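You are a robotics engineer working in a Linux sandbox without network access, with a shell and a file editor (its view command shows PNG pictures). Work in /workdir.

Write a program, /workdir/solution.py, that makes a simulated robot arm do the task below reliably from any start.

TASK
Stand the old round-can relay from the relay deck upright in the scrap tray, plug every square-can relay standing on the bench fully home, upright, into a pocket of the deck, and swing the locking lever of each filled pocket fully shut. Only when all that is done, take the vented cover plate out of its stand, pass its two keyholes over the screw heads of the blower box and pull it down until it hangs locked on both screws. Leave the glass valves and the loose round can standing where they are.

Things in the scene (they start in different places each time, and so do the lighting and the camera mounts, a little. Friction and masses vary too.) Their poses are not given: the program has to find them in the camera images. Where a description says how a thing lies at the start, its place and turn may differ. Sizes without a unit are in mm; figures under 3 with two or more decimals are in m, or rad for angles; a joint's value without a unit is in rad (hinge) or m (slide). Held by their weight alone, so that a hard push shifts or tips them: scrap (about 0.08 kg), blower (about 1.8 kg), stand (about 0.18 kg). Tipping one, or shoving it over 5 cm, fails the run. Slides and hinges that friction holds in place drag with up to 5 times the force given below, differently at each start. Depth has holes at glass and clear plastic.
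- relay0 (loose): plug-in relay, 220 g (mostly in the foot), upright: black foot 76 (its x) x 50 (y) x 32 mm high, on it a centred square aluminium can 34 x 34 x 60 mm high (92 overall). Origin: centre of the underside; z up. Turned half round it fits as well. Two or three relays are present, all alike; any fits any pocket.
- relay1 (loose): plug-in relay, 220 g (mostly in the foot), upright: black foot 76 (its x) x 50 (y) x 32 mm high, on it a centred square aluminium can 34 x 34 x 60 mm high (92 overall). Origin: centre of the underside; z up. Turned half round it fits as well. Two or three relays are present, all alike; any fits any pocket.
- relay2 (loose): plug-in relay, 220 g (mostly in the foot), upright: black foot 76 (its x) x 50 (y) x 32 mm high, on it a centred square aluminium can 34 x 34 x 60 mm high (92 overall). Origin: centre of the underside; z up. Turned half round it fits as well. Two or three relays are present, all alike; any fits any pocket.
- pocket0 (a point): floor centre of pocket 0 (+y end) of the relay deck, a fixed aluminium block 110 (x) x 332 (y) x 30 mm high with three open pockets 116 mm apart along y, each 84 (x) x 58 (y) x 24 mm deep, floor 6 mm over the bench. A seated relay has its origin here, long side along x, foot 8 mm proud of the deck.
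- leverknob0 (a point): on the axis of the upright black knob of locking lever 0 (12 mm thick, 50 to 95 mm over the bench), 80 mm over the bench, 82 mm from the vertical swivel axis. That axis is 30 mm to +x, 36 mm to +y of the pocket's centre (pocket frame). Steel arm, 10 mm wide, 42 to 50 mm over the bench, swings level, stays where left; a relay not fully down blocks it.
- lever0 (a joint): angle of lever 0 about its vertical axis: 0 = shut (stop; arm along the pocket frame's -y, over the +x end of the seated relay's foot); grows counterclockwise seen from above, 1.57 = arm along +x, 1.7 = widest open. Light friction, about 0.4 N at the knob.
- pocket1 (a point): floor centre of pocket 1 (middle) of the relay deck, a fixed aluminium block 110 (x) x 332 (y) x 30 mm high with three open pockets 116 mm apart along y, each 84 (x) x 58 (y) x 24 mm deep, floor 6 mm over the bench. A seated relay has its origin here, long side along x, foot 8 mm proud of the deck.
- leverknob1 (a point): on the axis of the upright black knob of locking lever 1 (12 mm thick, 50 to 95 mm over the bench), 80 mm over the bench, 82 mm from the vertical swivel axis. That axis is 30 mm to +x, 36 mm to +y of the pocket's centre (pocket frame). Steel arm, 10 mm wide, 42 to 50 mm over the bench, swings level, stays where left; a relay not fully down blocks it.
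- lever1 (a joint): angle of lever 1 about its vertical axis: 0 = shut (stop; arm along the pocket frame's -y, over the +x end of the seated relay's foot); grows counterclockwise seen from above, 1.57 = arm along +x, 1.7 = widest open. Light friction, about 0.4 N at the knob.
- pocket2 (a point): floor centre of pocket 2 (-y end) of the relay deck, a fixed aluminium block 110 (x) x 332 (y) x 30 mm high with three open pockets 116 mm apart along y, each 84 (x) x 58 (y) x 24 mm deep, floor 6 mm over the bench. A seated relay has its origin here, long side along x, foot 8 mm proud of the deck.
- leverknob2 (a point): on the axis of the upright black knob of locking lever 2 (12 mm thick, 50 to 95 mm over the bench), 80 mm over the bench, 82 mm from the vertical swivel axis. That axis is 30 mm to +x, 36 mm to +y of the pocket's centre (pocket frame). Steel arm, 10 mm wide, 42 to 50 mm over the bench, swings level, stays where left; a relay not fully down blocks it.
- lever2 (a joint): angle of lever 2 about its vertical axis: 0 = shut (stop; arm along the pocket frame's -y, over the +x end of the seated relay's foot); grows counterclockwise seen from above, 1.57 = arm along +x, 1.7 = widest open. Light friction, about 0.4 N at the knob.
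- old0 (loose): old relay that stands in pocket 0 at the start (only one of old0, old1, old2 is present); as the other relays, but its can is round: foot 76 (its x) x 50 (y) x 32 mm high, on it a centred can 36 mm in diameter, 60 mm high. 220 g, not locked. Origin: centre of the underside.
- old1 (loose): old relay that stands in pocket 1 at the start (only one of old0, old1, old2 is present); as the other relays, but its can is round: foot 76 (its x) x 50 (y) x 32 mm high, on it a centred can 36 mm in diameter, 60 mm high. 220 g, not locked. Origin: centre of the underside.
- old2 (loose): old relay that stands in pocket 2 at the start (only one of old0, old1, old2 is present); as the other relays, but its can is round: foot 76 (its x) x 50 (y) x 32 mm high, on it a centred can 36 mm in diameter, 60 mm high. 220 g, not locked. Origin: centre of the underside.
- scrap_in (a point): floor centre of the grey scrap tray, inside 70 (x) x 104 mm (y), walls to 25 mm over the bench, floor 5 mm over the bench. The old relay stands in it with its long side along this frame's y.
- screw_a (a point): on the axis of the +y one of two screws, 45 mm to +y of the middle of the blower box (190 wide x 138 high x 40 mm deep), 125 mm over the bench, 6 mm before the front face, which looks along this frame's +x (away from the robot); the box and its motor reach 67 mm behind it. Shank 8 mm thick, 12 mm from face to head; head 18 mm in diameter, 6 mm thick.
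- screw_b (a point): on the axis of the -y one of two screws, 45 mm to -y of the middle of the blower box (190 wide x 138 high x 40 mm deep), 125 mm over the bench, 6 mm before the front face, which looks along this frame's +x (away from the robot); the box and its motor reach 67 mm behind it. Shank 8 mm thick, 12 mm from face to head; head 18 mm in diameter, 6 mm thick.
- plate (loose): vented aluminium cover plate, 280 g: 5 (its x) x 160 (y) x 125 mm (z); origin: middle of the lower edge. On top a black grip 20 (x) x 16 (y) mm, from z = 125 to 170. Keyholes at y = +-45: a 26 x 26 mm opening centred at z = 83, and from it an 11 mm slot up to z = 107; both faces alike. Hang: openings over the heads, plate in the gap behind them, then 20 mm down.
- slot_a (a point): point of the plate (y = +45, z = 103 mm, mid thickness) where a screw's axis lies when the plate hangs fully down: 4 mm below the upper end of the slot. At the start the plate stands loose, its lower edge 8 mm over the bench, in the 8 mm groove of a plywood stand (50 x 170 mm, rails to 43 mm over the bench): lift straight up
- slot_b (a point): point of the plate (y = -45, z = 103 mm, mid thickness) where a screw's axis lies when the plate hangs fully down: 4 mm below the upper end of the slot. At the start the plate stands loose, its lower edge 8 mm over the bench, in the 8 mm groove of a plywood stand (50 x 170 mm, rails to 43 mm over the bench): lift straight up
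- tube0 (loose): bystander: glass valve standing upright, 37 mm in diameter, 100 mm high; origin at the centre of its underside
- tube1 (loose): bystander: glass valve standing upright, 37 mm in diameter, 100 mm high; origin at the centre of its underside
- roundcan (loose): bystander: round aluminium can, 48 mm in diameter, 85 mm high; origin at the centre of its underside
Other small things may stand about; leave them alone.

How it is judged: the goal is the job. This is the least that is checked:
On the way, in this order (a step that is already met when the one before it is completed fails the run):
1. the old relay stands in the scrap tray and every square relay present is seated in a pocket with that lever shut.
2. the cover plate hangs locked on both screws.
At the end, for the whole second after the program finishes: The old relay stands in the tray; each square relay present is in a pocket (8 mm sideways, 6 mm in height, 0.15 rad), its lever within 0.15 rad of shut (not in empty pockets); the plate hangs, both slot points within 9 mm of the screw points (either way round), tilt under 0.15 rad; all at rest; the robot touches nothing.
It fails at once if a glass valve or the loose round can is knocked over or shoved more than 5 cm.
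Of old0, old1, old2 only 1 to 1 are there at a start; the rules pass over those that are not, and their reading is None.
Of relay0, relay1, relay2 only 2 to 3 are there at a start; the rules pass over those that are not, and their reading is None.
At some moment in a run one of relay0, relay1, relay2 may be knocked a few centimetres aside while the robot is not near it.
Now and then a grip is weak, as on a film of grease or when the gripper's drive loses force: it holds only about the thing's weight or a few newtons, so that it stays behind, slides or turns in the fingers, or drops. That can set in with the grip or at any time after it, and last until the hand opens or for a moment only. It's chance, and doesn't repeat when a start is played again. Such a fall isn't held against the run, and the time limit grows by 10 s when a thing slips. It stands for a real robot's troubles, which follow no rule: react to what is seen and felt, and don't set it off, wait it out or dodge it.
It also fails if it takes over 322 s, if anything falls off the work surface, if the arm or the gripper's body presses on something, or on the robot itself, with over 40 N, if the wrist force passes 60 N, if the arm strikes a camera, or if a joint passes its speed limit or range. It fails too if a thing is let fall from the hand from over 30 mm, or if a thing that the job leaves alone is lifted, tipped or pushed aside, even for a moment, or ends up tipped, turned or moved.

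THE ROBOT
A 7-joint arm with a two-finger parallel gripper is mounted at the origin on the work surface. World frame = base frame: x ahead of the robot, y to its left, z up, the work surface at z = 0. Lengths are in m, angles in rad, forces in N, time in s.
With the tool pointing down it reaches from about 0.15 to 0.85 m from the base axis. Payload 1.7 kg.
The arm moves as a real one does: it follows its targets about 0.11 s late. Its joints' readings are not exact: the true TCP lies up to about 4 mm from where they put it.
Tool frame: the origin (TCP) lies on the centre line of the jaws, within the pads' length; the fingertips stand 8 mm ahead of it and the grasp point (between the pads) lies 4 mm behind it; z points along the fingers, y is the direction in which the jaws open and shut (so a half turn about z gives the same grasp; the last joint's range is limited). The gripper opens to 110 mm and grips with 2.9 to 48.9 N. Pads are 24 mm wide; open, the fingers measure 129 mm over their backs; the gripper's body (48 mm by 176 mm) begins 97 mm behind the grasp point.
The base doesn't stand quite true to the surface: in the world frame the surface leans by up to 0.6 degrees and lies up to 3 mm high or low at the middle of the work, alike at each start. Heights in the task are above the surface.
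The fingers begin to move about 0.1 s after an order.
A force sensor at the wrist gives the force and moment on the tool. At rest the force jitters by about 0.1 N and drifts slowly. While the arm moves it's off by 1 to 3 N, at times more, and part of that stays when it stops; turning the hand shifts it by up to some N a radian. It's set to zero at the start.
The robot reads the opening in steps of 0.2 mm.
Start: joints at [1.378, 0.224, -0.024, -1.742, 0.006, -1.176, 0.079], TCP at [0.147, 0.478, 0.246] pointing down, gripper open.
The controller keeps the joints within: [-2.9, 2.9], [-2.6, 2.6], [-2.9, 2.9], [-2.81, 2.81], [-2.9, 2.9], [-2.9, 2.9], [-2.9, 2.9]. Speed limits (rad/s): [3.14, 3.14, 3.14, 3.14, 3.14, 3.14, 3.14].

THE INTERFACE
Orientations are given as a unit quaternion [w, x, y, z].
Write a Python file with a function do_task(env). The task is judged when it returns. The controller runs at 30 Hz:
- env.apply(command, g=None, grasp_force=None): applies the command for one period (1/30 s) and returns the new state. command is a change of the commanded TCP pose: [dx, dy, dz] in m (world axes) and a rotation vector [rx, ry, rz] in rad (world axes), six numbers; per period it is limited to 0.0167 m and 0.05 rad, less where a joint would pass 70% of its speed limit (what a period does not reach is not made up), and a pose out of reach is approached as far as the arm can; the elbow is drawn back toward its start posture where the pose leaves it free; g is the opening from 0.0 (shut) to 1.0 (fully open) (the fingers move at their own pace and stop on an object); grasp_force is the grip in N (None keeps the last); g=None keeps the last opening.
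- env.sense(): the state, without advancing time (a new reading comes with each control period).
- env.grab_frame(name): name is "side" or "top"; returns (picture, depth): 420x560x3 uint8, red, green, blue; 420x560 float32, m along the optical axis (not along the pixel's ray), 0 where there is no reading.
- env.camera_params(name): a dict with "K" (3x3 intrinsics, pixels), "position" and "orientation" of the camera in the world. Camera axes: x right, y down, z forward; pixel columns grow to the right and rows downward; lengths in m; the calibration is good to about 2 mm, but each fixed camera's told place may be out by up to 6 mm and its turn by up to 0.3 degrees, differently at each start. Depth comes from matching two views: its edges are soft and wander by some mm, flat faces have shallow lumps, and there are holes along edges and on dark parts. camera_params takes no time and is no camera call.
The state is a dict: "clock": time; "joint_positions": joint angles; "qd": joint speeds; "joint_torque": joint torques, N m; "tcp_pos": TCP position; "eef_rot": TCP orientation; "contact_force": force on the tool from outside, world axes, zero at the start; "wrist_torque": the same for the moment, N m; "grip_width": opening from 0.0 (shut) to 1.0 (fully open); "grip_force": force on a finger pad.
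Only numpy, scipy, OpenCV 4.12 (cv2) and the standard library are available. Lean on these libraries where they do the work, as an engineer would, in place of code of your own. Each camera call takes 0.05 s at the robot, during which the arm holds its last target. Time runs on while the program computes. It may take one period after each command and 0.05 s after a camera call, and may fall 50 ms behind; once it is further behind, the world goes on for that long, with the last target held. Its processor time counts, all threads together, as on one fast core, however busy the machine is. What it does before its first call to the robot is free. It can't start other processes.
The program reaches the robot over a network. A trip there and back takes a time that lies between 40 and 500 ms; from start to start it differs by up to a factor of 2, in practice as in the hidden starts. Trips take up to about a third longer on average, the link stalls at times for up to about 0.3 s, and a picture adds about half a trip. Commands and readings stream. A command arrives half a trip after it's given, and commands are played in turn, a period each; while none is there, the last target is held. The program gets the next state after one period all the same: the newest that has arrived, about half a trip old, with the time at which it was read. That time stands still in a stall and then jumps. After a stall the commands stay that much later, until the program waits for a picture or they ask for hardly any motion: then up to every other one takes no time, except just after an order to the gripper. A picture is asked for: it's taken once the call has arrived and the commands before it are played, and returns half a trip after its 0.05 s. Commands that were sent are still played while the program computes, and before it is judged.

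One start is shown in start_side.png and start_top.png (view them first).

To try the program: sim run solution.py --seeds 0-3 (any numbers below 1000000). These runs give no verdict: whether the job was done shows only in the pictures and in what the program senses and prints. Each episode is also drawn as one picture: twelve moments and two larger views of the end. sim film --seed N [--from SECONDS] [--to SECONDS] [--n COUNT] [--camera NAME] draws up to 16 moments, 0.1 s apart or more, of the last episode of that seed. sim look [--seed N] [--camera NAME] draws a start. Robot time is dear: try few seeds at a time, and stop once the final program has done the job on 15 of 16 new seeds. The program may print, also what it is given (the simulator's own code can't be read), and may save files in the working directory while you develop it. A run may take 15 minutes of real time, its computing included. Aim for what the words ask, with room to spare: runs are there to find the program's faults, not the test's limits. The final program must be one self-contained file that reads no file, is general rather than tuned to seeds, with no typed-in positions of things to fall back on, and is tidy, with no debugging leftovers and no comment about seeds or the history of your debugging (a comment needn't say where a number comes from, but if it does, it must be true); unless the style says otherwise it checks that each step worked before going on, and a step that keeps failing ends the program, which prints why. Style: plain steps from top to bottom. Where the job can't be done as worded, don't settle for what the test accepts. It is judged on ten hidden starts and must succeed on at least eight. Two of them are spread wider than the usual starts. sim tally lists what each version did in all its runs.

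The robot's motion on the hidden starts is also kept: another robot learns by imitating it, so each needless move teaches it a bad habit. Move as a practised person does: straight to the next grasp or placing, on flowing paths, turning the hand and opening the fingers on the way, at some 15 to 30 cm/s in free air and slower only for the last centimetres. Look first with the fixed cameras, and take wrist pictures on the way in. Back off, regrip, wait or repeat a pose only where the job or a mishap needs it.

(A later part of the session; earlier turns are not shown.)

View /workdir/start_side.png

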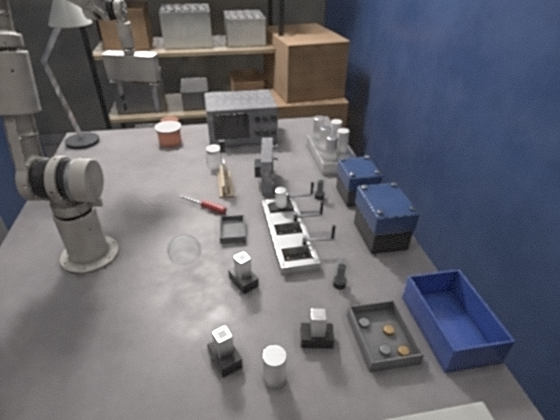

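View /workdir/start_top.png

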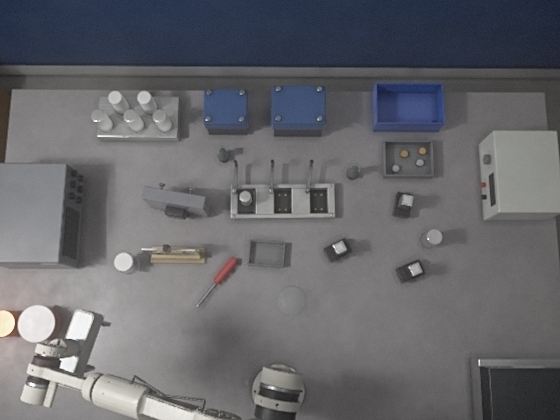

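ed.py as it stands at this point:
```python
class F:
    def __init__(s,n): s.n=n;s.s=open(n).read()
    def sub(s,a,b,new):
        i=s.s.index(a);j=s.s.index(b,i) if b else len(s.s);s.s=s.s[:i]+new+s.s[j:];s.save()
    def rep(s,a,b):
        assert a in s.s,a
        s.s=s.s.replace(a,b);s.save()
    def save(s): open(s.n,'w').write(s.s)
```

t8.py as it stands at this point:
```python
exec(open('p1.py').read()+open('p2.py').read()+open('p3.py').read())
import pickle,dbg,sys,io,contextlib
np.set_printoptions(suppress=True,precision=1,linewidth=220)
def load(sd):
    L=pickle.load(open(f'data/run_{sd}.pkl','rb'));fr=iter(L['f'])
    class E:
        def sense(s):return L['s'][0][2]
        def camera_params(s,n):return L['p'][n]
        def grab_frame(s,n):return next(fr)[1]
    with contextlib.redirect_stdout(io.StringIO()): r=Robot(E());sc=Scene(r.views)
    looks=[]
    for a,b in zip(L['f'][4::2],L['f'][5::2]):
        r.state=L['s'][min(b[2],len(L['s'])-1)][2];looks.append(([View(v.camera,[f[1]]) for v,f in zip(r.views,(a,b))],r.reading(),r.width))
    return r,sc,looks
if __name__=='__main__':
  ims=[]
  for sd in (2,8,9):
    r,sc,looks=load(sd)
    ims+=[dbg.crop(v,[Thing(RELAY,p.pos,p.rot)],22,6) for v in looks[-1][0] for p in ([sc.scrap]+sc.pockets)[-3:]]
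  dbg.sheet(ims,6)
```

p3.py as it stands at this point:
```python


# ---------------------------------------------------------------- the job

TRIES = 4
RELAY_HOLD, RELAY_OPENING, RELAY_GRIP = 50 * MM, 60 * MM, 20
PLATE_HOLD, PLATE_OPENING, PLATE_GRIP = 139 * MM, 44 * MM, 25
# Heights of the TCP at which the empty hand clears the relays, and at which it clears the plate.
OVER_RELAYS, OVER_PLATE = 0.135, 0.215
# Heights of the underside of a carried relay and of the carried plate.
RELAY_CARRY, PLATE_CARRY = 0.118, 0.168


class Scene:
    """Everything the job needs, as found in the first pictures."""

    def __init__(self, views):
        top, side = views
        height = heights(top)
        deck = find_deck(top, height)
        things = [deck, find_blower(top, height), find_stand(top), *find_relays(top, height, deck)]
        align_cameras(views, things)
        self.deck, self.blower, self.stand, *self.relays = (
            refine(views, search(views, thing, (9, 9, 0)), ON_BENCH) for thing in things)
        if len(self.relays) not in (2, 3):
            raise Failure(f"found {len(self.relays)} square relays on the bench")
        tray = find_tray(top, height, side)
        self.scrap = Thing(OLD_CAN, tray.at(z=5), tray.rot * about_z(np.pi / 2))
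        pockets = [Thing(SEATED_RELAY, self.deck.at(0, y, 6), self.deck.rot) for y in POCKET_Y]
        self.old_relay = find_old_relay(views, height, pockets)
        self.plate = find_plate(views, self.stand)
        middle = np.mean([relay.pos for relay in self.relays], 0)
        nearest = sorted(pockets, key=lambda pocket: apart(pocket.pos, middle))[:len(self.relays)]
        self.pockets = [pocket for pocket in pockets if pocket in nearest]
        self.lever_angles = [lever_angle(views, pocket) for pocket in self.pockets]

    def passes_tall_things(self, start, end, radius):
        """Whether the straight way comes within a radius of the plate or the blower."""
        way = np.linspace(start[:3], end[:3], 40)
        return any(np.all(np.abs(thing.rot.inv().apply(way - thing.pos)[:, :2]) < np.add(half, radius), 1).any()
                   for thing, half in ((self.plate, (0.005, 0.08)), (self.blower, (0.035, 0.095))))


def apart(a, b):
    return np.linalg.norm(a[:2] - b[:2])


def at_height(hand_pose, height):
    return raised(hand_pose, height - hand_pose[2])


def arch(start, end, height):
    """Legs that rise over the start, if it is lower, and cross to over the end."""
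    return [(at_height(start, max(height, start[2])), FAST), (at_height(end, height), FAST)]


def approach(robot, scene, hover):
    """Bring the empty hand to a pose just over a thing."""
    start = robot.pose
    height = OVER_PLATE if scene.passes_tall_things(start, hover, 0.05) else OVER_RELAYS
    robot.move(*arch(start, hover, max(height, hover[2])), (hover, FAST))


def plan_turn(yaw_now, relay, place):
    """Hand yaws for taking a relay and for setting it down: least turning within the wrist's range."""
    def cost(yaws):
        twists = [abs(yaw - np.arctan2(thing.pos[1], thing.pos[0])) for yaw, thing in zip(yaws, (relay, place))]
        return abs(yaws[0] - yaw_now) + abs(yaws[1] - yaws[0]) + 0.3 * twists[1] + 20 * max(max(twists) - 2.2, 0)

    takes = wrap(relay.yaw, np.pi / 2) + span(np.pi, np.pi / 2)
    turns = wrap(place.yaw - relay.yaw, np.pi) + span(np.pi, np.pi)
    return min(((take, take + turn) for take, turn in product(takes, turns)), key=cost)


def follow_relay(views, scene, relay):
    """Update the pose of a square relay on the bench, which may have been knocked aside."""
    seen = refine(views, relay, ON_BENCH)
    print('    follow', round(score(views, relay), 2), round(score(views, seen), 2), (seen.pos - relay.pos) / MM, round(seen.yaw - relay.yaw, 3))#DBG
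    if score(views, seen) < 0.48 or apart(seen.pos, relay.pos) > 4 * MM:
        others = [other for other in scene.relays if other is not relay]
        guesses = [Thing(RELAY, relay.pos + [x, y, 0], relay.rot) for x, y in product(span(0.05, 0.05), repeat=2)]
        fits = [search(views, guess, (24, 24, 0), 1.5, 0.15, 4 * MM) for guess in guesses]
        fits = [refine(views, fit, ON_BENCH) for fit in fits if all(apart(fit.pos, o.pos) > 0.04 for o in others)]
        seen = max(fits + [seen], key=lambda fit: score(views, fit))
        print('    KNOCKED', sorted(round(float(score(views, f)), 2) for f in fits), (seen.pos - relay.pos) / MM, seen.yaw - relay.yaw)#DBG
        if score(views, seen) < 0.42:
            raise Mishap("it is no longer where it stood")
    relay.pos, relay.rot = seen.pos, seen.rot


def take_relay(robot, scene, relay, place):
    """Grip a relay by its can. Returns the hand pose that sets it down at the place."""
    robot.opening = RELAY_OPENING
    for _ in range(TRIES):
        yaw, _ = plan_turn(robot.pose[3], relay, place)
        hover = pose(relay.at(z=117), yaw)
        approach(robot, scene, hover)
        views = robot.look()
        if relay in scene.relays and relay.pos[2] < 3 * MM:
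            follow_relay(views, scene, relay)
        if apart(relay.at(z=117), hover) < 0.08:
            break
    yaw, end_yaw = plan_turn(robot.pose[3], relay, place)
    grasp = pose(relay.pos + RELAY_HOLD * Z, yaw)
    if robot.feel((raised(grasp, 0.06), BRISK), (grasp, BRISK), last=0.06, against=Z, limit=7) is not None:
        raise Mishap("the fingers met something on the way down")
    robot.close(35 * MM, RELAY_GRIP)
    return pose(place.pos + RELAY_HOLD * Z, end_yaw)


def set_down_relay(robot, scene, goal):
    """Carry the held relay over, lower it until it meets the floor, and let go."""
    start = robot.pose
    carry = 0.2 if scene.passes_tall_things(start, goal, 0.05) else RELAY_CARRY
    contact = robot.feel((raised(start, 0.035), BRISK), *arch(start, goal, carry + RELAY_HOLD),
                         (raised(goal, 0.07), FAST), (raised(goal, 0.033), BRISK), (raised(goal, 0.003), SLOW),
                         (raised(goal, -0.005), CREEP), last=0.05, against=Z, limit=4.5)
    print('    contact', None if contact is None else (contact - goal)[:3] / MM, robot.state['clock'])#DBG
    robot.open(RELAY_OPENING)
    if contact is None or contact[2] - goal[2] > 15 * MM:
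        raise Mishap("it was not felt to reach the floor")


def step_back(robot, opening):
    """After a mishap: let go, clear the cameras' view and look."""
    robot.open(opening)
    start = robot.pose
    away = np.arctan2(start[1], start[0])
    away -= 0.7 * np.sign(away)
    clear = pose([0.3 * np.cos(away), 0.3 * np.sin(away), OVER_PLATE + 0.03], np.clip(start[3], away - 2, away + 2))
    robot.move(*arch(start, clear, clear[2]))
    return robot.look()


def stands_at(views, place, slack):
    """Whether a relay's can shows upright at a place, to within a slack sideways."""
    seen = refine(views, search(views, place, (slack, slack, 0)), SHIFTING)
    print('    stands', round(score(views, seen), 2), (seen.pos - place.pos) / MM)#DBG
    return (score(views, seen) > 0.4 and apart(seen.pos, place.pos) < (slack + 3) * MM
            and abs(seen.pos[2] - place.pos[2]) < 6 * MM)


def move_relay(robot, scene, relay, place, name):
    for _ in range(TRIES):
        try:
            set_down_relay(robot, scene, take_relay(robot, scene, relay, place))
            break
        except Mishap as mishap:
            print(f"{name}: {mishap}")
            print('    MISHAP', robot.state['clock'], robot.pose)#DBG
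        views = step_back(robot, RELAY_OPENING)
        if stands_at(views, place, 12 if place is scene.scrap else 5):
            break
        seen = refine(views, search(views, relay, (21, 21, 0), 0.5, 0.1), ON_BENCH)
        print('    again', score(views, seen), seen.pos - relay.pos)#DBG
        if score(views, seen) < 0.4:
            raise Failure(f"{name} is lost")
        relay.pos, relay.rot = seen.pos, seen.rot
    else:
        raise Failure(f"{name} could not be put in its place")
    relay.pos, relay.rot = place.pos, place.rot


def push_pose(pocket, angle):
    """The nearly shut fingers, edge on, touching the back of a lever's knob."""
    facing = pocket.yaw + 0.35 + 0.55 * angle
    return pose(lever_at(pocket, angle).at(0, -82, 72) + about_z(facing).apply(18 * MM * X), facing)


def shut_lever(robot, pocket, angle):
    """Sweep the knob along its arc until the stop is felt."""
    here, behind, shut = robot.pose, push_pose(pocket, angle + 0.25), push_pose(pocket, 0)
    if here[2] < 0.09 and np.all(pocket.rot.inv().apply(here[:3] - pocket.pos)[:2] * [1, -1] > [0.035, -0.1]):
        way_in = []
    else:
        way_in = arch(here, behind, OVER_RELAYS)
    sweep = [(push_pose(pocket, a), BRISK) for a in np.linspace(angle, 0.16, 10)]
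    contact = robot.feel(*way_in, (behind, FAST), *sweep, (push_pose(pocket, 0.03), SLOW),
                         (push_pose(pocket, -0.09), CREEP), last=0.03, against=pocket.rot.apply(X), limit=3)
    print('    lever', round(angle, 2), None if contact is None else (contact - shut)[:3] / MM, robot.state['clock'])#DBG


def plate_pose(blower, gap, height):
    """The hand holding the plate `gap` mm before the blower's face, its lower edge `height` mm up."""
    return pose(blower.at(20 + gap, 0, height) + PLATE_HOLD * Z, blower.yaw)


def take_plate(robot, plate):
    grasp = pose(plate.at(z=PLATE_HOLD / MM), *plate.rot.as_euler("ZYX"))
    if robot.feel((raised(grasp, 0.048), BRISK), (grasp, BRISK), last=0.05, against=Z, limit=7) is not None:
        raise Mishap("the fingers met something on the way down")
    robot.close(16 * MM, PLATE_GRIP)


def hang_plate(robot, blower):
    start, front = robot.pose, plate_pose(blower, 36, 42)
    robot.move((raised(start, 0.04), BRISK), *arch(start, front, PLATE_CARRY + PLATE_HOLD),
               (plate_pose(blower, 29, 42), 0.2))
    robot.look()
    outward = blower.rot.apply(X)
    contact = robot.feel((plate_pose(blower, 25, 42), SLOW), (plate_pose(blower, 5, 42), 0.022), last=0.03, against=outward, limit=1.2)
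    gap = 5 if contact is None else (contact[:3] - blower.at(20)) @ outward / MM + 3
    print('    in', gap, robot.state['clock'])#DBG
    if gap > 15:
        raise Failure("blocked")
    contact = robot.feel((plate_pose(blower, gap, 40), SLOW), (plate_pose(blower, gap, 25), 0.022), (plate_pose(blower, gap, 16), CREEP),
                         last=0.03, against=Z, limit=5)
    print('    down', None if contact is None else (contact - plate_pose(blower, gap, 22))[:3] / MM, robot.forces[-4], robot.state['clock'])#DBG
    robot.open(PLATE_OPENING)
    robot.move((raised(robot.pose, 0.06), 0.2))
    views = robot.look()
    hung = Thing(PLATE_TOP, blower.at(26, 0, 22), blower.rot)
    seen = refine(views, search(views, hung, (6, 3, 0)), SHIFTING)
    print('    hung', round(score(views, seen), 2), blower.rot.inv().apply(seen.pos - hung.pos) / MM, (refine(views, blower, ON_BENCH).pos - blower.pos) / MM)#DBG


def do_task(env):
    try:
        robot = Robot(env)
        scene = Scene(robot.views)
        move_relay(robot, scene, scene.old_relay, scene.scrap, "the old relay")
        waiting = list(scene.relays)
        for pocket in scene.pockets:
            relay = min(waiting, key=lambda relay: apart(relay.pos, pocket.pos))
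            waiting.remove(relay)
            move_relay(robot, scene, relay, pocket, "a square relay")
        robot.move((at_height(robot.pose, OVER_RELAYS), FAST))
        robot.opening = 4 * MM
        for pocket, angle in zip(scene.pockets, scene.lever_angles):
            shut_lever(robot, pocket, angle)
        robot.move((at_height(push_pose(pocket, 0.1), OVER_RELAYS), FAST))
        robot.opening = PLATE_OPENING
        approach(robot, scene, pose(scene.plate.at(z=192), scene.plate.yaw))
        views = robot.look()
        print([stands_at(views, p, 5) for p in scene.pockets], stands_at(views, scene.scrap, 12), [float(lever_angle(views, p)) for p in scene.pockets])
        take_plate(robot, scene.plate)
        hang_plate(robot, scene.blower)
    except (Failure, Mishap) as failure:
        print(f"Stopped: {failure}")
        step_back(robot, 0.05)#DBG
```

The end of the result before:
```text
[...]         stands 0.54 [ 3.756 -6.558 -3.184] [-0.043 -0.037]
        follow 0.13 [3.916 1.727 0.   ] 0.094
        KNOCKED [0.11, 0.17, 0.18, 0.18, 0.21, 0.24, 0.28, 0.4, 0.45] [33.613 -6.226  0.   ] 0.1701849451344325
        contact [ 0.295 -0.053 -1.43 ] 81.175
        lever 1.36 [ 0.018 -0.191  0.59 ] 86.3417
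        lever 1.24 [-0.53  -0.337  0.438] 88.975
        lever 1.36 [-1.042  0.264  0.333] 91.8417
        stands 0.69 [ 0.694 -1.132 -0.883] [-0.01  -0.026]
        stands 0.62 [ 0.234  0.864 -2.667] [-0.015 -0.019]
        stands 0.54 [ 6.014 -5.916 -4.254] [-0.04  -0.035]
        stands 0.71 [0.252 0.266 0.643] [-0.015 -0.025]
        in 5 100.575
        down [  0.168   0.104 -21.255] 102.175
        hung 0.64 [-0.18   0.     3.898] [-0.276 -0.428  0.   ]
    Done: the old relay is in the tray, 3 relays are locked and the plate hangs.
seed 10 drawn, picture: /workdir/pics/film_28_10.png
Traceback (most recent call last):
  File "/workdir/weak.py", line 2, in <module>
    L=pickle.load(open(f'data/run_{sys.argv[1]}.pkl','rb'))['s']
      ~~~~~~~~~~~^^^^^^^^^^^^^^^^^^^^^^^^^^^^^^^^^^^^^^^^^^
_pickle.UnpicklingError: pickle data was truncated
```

```bash
cd /workdir; sim film --seed 9 --from 14 --to 37.6 --n 16; python3 - <<'E'
import pickle,numpy as np
np.set_printoptions(suppress=True,precision=2,linewidth=220)
L=pickle.load(open('data/run_9.pkl','rb'))['s']
for c,g,s in L[::14]:
    if s['clock']>13: print(round(s['clock'],1),s['joint_positions'],s['tcp_pos'])
E
```

View /workdir/pics/film_27_9.png

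View /workdir/pics/film_26_8.png

View /workdir/pics/film_28_10.png

```text
picture: /workdir/pics/part_0_9.png
13.2 [-0.05 -0.06 -0.47 -2.05 -0.03 -1.15 -0.47] [ 0.26 -0.21  0.24]
14.4 [-0.05 -0.14 -0.38 -2.14 -0.04 -1.07 -0.42] [ 0.26 -0.19  0.23]
14.9 [ 0.03 -0.35 -0.11 -2.46 -0.07 -0.67 -0.23] [ 0.3  -0.08  0.19]
15.4 [-0.11 -0.37  0.44 -2.79 -0.08 -0.06  0.06] [0.34 0.04 0.15]
16.2 [-0.14 -0.24  0.59 -2.8   0.61  0.16 -0.55] [0.34 0.06 0.12]
16.7 [ 0.03 -0.13  0.48 -2.8   0.69  0.31 -0.61] [0.35 0.07 0.11]
17.1 [ 0.29  0.08  0.28 -2.79  0.61  0.53 -0.51] [0.36 0.08 0.09]
17.6 [ 0.35  0.17  0.2  -2.77  0.53  0.6  -0.45] [0.37 0.08 0.08]
18.1 [ 0.4   0.26  0.13 -2.75  0.46  0.65 -0.39] [0.38 0.08 0.07]
18.5 [ 0.43  0.33  0.08 -2.73  0.4   0.69 -0.34] [0.39 0.09 0.06]
19.0 [ 0.47  0.34  0.03 -2.72  0.38  0.7  -0.31] [0.4  0.09 0.06]
19.5 [ 0.52  0.32 -0.02 -2.71  0.37  0.65 -0.31] [0.39 0.09 0.06]
19.9 [ 0.67  0.   -0.23 -2.58  0.84  0.27 -0.87] [0.4  0.08 0.13]
20.4 [ 0.59 -0.03 -0.31 -2.48  1.74  0.14 -1.9 ] [0.39 0.07 0.13]
20.9 [ 0.51  0.01 -0.34 -2.42  2.69  0.24 -2.85] [0.39 0.07 0.13]
21.3 [-0.02  0.11  0.22 -2.37  2.81  0.4  -2.83] [0.4  0.08 0.09]
22.1 [-0.07  0.13  0.29 -2.37  2.77  0.41 -2.79] [0.4  0.09 0.08]
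22.6 [-0.43  0.35  0.7  -2.01  2.89  1.06 -2.78] [0.42 0.09 0.11]
23.1 [-0.47  0.6   0.79 -1.79  2.88  1.34 -2.68] [0.44 0.1  0.11]
23.6 [-0.45  0.63  0.77 -1.81  2.86  1.3  -2.66] [0.44 0.1  0.08]
24.0 [-0.46  0.63  0.78 -1.81  2.85  1.31 -2.66] [0.44 0.1  0.08]
24.5 [-0.47  0.62  0.8  -1.81  2.86  1.31 -2.65] [0.44 0.1  0.09]
24.9 [-0.46  0.64  0.79 -1.82  2.84  1.29 -2.65] [0.44 0.1  0.08]
25.4 [-0.46  0.65  0.79 -1.82  2.84  1.29 -2.64] [0.44 0.1  0.07]
25.9 [-0.5   0.61  0.84 -1.81  2.86  1.34 -2.64] [0.43 0.1  0.1 ]
26.4 [-0.86  0.46  0.99 -1.95  2.88  1.26 -2.6 ] [0.42 0.01 0.13]
26.8 [-1.25  0.34  1.07 -2.06  2.89  1.1  -2.58] [ 0.41 -0.11  0.13]
27.3 [-1.44  0.29  0.98 -2.08  2.86  0.95 -2.53] [ 0.39 -0.23  0.13]
28.1 [-1.43  0.32  0.94 -2.08  2.82  0.9  -2.48] [ 0.38 -0.26  0.11]
28.6 [-1.39  0.38  0.9  -2.11  2.75  0.84 -2.41] [ 0.38 -0.25  0.08]
29.1 [-1.34  0.45  0.85 -2.12  2.66  0.78 -2.34] [ 0.38 -0.25  0.05]
29.5 [-1.34  0.45  0.86 -2.12  2.66  0.78 -2.34] [ 0.38 -0.25  0.05]
30.0 [-1.39  0.39  0.91 -2.11  2.73  0.84 -2.4 ] [ 0.38 -0.25  0.08]
30.4 [-1.61  0.24  1.2  -2.05  2.88  1.02 -2.51] [ 0.4  -0.23  0.17]
30.9 [-1.38  0.31  1.29 -2.01  2.81  1.07 -2.51] [ 0.46 -0.13  0.17]
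31.4 [-1.15  0.41  1.29 -1.93  2.71  1.13 -2.52] [ 0.5  -0.05  0.17]
31.9 [-1.14  0.41  1.27 -1.93  2.72  1.12 -2.53] [ 0.5  -0.05  0.17]
32.7 [-1.13  0.4   1.26 -1.93  2.73  1.12 -2.54] [ 0.5  -0.05  0.17]
33.1 [-1.33  0.28  1.42 -1.89  2.85  1.22 -2.64] [ 0.49 -0.06  0.24]
33.6 [-1.95  0.39  2.03 -2.05  2.79  1.29 -2.62] [ 0.39 -0.13  0.24]
34.1 [-2.25  0.62  2.26 -2.15  2.68  1.44 -2.64] [ 0.29 -0.2   0.24]
34.5 [-2.49  0.8   2.33 -2.18  2.61  1.59 -2.8 ] [ 0.19 -0.27  0.24]
36.3 [-2.5   0.84  2.34 -2.18  2.58  1.62 -2.83] [ 0.18 -0.28  0.24]
36.7 [-2.32  1.14  2.39 -2.22  2.41  1.68 -2.88] [ 0.22 -0.28  0.22]
37.2 [-1.72  1.89  2.86 -2.15  2.14  2.37 -2.9 ] [ 0.28 -0.28  0.19]
```

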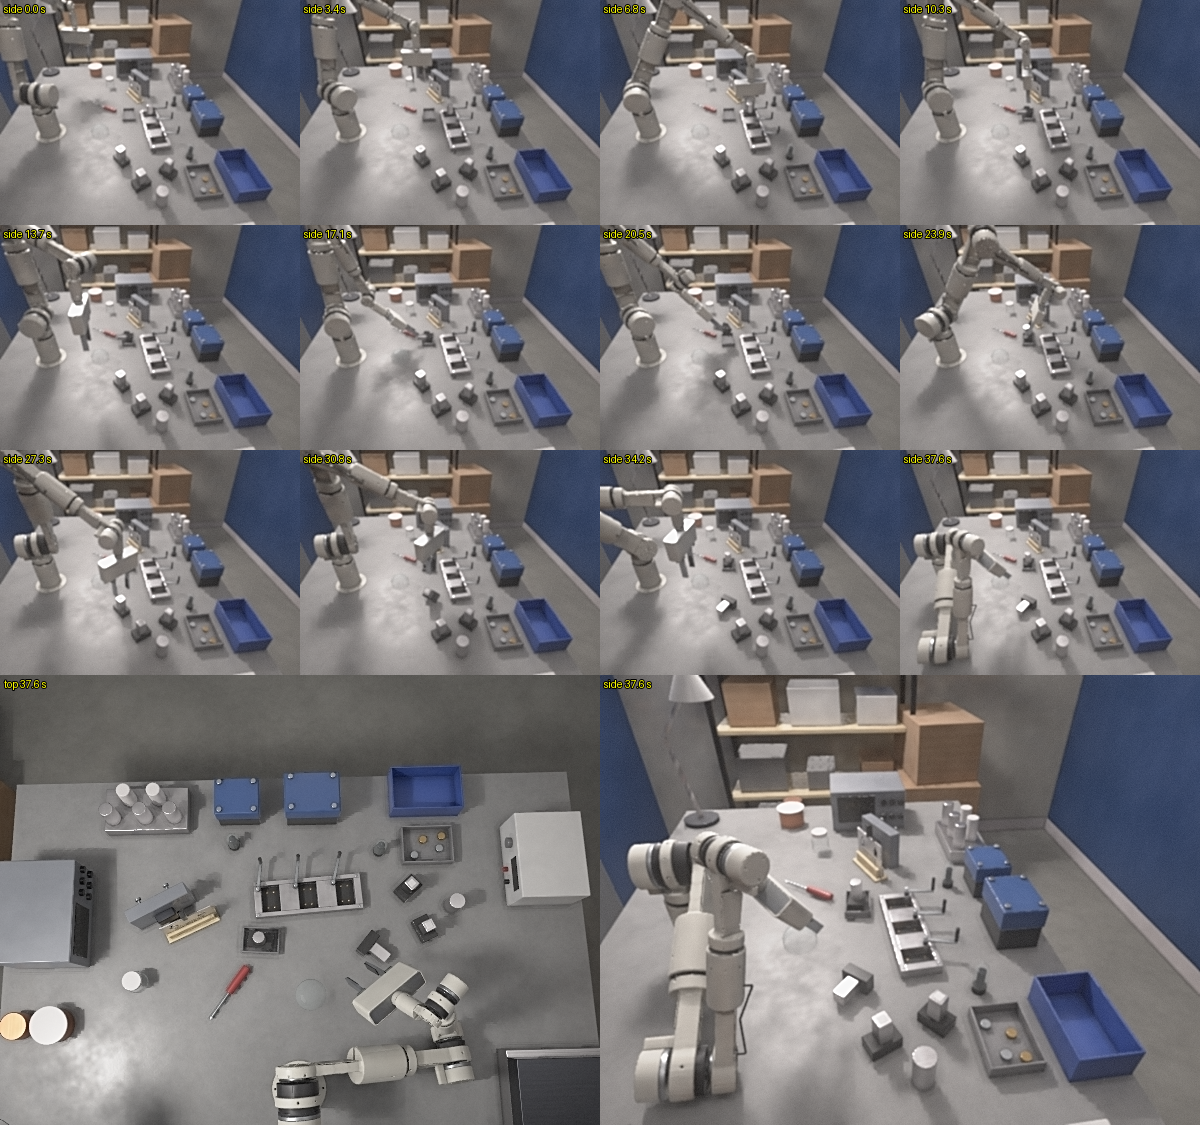

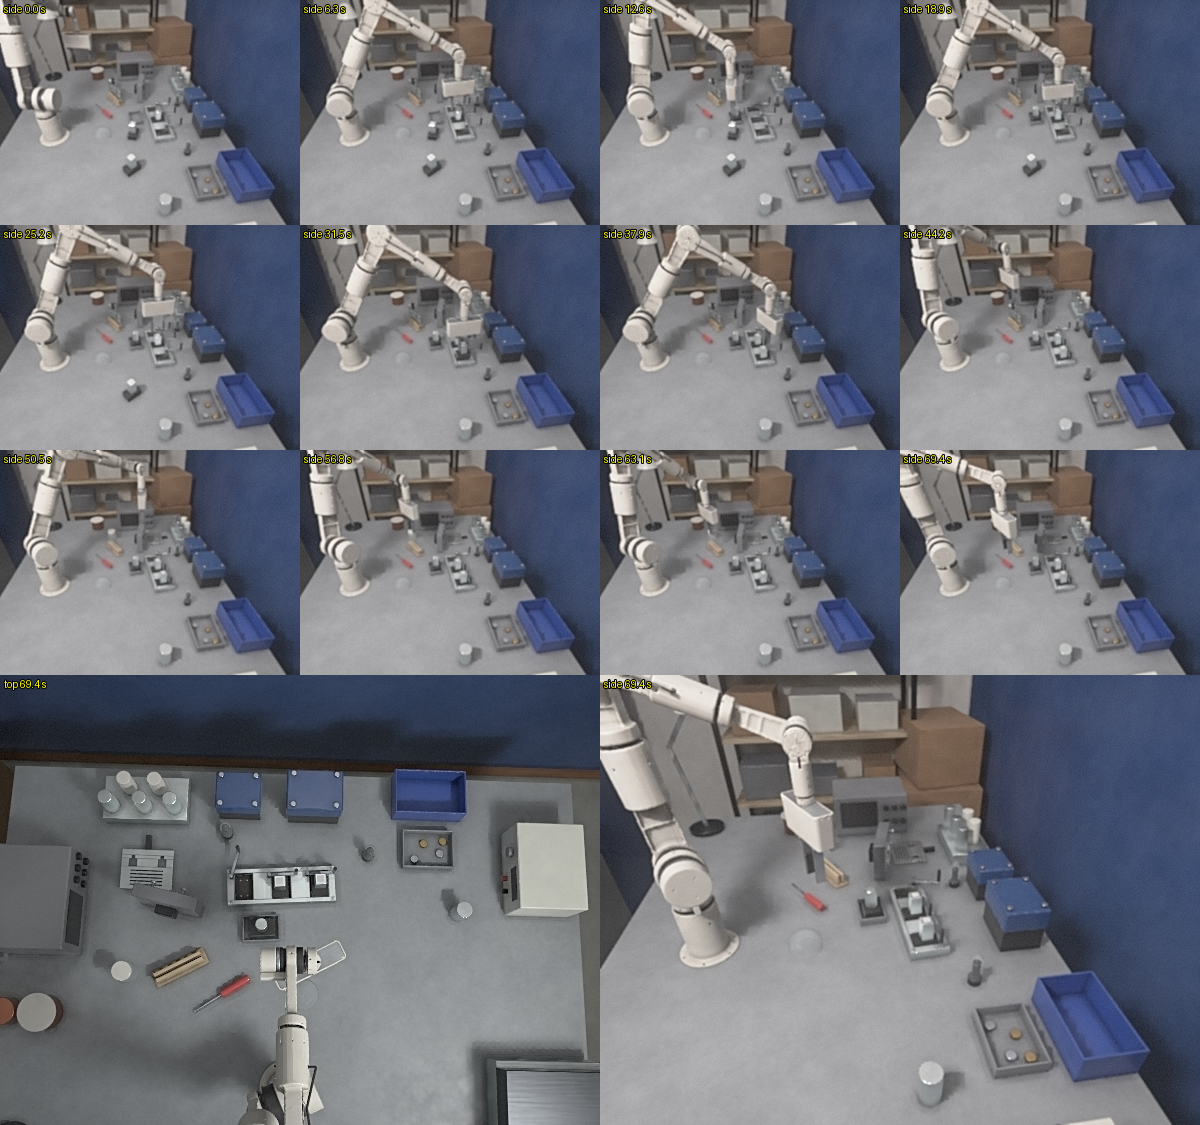

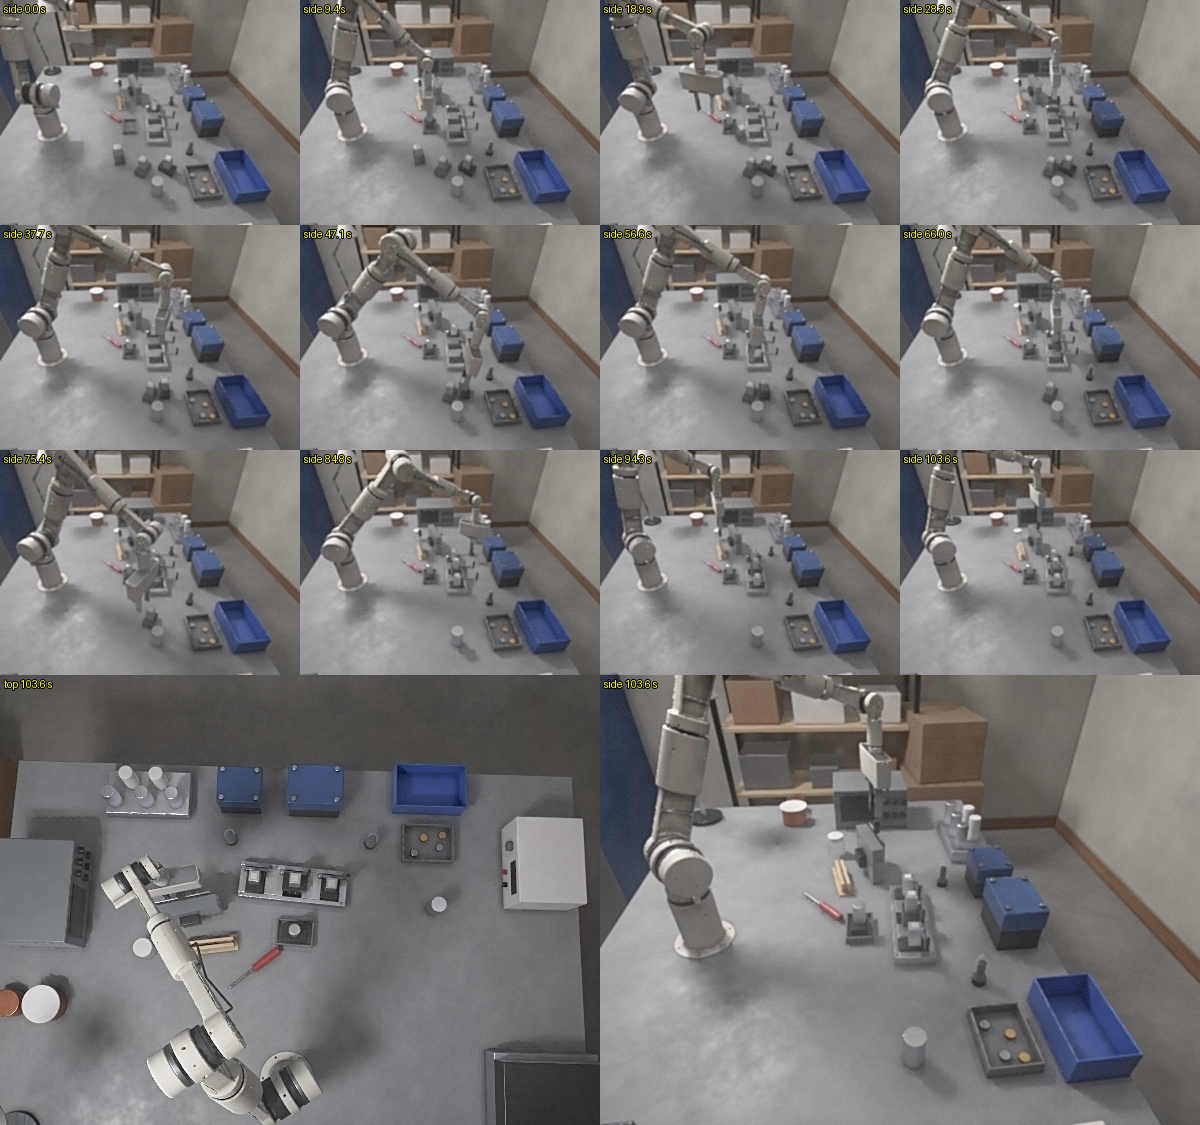

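```bash
cd /workdir; export OMP_NUM_THREADS=1; python3 - <<'E'
from ed import F
f=F('p1.py')
f.sub('def can_stands_at',None,'''def can_stands_at(views, place, slack):
    """Whether edges and depth both show a relay's can at a place, to within a slack in mm sideways."""
    seen = refine(views, search(views, place, (slack, slack, 0)), SHIFTING)
    print('    stands', round(score(views, seen), 2), place.local(seen.pos) / MM)#DBG
    return (np.all(np.abs(place.local(seen.pos)) < MM * np.array([slack + 4, slack + 4, 11]))
            and score(views, seen) > 0.4 and is_solid(views, seen.at(z=90)))
''')
f.rep('def find_moved_relay','''def is_solid(views, point):
    """Whether a camera has a depth reading at a point and neither sees past it."""
    gaps = [sample(view.nearest, np.round(view.camera.project(point[None, None]))).item()
            - (point - view.camera.pos) @ view.camera.matrix[:, 2] for view in views]
    print('      gaps', np.array(gaps))#DBG
    return any(-0.045 < gap < 0.025 for gap in gaps) and not any(0.04 < gap < 1 for gap in gaps)


def find_moved_relay''')
f.sub('    if score(views, seen) < 0.48','def new_points','''    if score(views, seen) < 0.48 or apart(seen.pos, relay.pos) > 3 * MM:
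        guesses = [relay.moved([x, y, 0, 0, 0, 0]) for x, y in product(span(0.05, 0.05), repeat=2)]
        fits = [refine(views, search(views, guess, (24, 24, 0), 1.5, 0.15, 4 * MM), ON_BENCH) for guess in guesses]
        fits = [fit for fit in (seen, *fits) if score(views, fit) > 0.33 and is_solid(views, fit.at(z=90))
                and all(apart(fit.pos, other.pos) > 0.04 for other in others)]
        print('    KNOCKED', [(round(float(score(views, f)), 2), ((f.pos - relay.pos) / MM).round()) for f in fits])#DBG
        if not fits:
            return None
        seen = max(fits, key=lambda fit: score(views, fit))
    unmoved = apart(seen.pos, relay.pos) < 2.5 * MM and abs(wrap(seen.yaw - relay.yaw, np.pi)) < 0.06
    return relay if unmoved else seen


''')
f=F('p3.py')
f.rep("60 * MM, 20","60 * MM, 16");f.rep("44 * MM, 25","44 * MM, 20")
f.sub('def plan_grip','def drawn_back','''def strain(hand_pose):
    """How far a pose lies beyond what is safe for the wrist, which flips if the hand lines up with the forearm."""
    bearing = np.arctan2(hand_pose[1], hand_pose[0])
    hand = hand_at(hand_pose)
    away, sideways, _ = (about_z(-bearing) * hand.rot).apply(Z)
    return max(abs(hand_pose[3] - bearing) - 2.2, hand.tilt - 0.95, -away - 0.15 - 0.35 * abs(sideways), 0)


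def plan_grip(robot, scene, relay, place):
    """Hand poses that take a relay by two faces of its can and put it at a place, with the least turning.

    A relay that leans or lies is gripped at a slant, which shares the hand's lean between the two poses.
    """
    options = []
    for quarter, half, share in product(range(4), range(2), np.linspace(0, 1, 11) if relay.tilt > 0.1 else [0]):
        faces = about_z(quarter * np.pi / 2)
        across, jaw_slope, upward = (relay.rot * faces).as_matrix()[2]
        slant = share * np.arctan2(across, upward)
        hold, grip = RELAY_HOLD / MM + 20 * min(abs(slant), 0.8), faces * Rotation.from_rotvec(slant * Y)
        grasp = pose(relay.at(z=hold), *(relay.rot * grip).as_euler("ZYX"))
        goal = pose(place.at(z=hold), *(place.rot * about_z(half * np.pi) * grip).as_euler("ZYX"))
        cost = abs(grasp[3] - robot.pose[3]) + abs(goal[3] - grasp[3]) + 0.3 * abs(goal[3])
        cost += sum(300 * strain(end) + 3 * hand_at(end).tilt ** 2 for end in (grasp, goal)) + 8 * abs(jaw_slope)
        cost += 8 * scene.passes_tall_things(goal, hand_at(goal).at(z=170), 0.04)
        options.append((cost, grasp, goal))
    return min(options, key=lambda option: option[0])[1:]


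def swung_round(relay):
    """A relay that lies with its can toward the robot, turned on the spot to lie crosswise."""
    axis, middle = relay.rot.apply(Z), relay.at(z=40)
    heading = wrap(np.arctan2(axis[1], axis[0]) - np.arctan2(middle[1], middle[0]))
    turn = about_z(np.sign(heading) * 1.4 - heading)
    return Thing(relay.shape, middle + turn.apply(relay.pos - middle), turn * relay.rot)


''')
f.sub('    legs = [(raised(start, 0.035)','    legs += ','''    legs = [(raised(start, 0.035), BRISK), *arch(start, aside, max(carry, start[2] + 0.07)), (raised(aside, 0.07), FAST)]
    if max(hand_at(start).tilt, hand_at(goal).tilt) > 0.1:
        robot.move(*legs)
        robot.look()
        legs = legs[-1:]
''')
f.sub('    """Legs that rise','def approach','''    """Legs that rise over the start, if it is lower, and cross to over the end with the hand upright midway."""
    up, over = at_height(start, max(height, start[2])), at_height(end, height)
    return [(up, FAST), ((up + over) / 2 * [1, 1, 1, 1, 0, 0], FAST), (over, FAST)]


''')
f.rep("        # Caught on a rim: the moment tells on which side of the foot, and the next try lies away from it.\n","        # The moment tells where the foot is borne. Off centre it has caught a rim: try again away from that side.\n")
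f.rep("        goal = goal - pose(3.5","        if np.linalg.norm(catch) < 12 * MM * wrench[2]:\n            break\n        goal = goal - pose(3.5")
f.rep("    if apart(here, relay.pos) > 0.06 or relay.tilt > 0.1 or score(views, seen) < 0.45:","    if relay.tilt > 0.1 or score(views, seen) < 0.42 or not is_solid(views, seen.at(z=90)):")
f.sub('def move_relay','        except Mishap','''def move_relay(robot, scene, relay, place, name):
    for _ in range(TRIES):
        try:
            if relay.tilt < 0.8 or max(map(strain, plan_grip(robot, scene, relay, place))) < 0.03:
                set_down_relay(robot, scene, take_relay(robot, scene, relay, place))
                break
            set_down_relay(robot, scene, take_relay(robot, scene, relay, swung_round(relay)))
''')
f.rep("TRIES = 4","TRIES = 5")
f.rep("return score(views, seen) > 0.38 and np.abs(hung.local(seen.pos)).max() < 8 * MM","return np.abs(hung.local(seen.pos)).max() < 8 * MM and score(views, seen) > 0.38 and is_solid(views, seen.at(z=160))")
f.rep("if score(views, plate) < 0.4:","if not is_solid(views, plate.at(z=150)):")
E
cat > t9.py <<'E'
from t8 import *
np.set_printoptions(precision=3)
for sd in sys.argv[1:]:
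    r,sc,looks=load(sd);print(sd,[[round(float(score([v],t)),2) for v in looks[-1][0]] for t in [Thing(HUNG_PLATE, sc.blower.at(26, 0, z), sc.blower.rot) for z in (22,32)]]);print(plate_hangs(looks[-1][0],sc.blower),is_solid(looks[-3][0],sc.plate.at(z=150)),is_solid(looks[-1][0],sc.plate.at(z=150)),plate_hangs(looks[-3][0],sc.blower))
E
python3 t9.py 0 1 3 4 5 6 7 8
```

```text
0 [[0.79, 0.64], [0.72, 0.52]]
    hung 0.71 [0.266 2.    1.902] [ 0.071 -0.416  0.   ]
      gaps [-0.018 -0.001]
      gaps [-0.068 -0.009]
      gaps [0.104 0.292]
    hung 0.45 [-8.32  2.   -9.67] [ 0.128 -0.981  0.   ]
True True False False
1 [[0.4, 0.51], [0.22, 0.42]]
    hung 0.62 [-4.26  -0.     4.363] [-0.669 -0.587  0.   ]
      gaps [0.027 0.006]
      gaps [-0.05  -0.017]
      gaps [0.119 0.303]
    hung 0.4 [-10.894   2.     -3.369] [ 0.096 -0.364  0.   ]
True True False False
3 [[0.68, 0.63], [0.77, 0.56]]
    hung 0.71 [ 0.95  -0.     1.408] [-0.296  0.625  0.   ]
      gaps [-0.087 -0.001]
      gaps [-0.243 -0.006]
      gaps [-0.494  0.259]
    hung 0.35 [-4.978  2.     0.199] [-0.023  0.33   0.   ]
True True False False
4 [[0.78, 0.44], [0.73, 0.38]]
    hung 0.62 [ 1.271  0.    -0.136] [-0.041 -0.3    0.   ]
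      gaps [ 0.023 -0.005]
      gaps [-0.185 -0.007]
      gaps [-0.499  0.318]
    hung 0.34 [ -8.346  -0.    -11.639] [ 0.249 -2.238  0.   ]
True True False False
5 [[0.56, 0.45], [0.6, 0.46]]
    hung 0.56 [0.429 0.    5.756] [ 0.333 -1.347  0.   ]
      gaps [0.018 0.001]
      gaps [-0.102 -0.023]
      gaps [0.114 0.16 ]
    hung 0.37 [ -1.079  -2.    -13.551] [0.586 0.802 0.   ]
True True False False
6 [[0.64, 0.34], [0.55, 0.28]]
    hung 0.45 [-1.2   -2.     3.705] [-0.529 -0.437  0.   ]
      gaps [-0.204  0.008]
      gaps [-0.192 -0.008]
      gaps [0.113 0.307]
    hung 0.22 [ 4.866  2.    -3.35 ] [-0.312  0.216  0.   ]
True True False False
7 [[0.63, 0.49], [0.45, 0.39]]
    hung 0.54 [-1.393 -2.     0.834] [0.132 0.501 0.   ]
      gaps [-0.215 -0.005]
      gaps [-0.23  -0.002]
      gaps [0.11  0.247]
    hung 0.36 [ -8.166   0.    -19.981] [0.07  0.363 0.   ]
True True False False
8 [[0.24, 0.24], [0.21, 0.26]]
    hung 0.34 [-5.018  0.     2.605] [-0.049 -0.531  0.   ]
      gaps [-0.261  0.14 ]
      gaps [ 0.118 -0.511]
    hung 0.34 [-4.238 -2.     4.063] [0.348 0.301 0.   ]
False False False False
```

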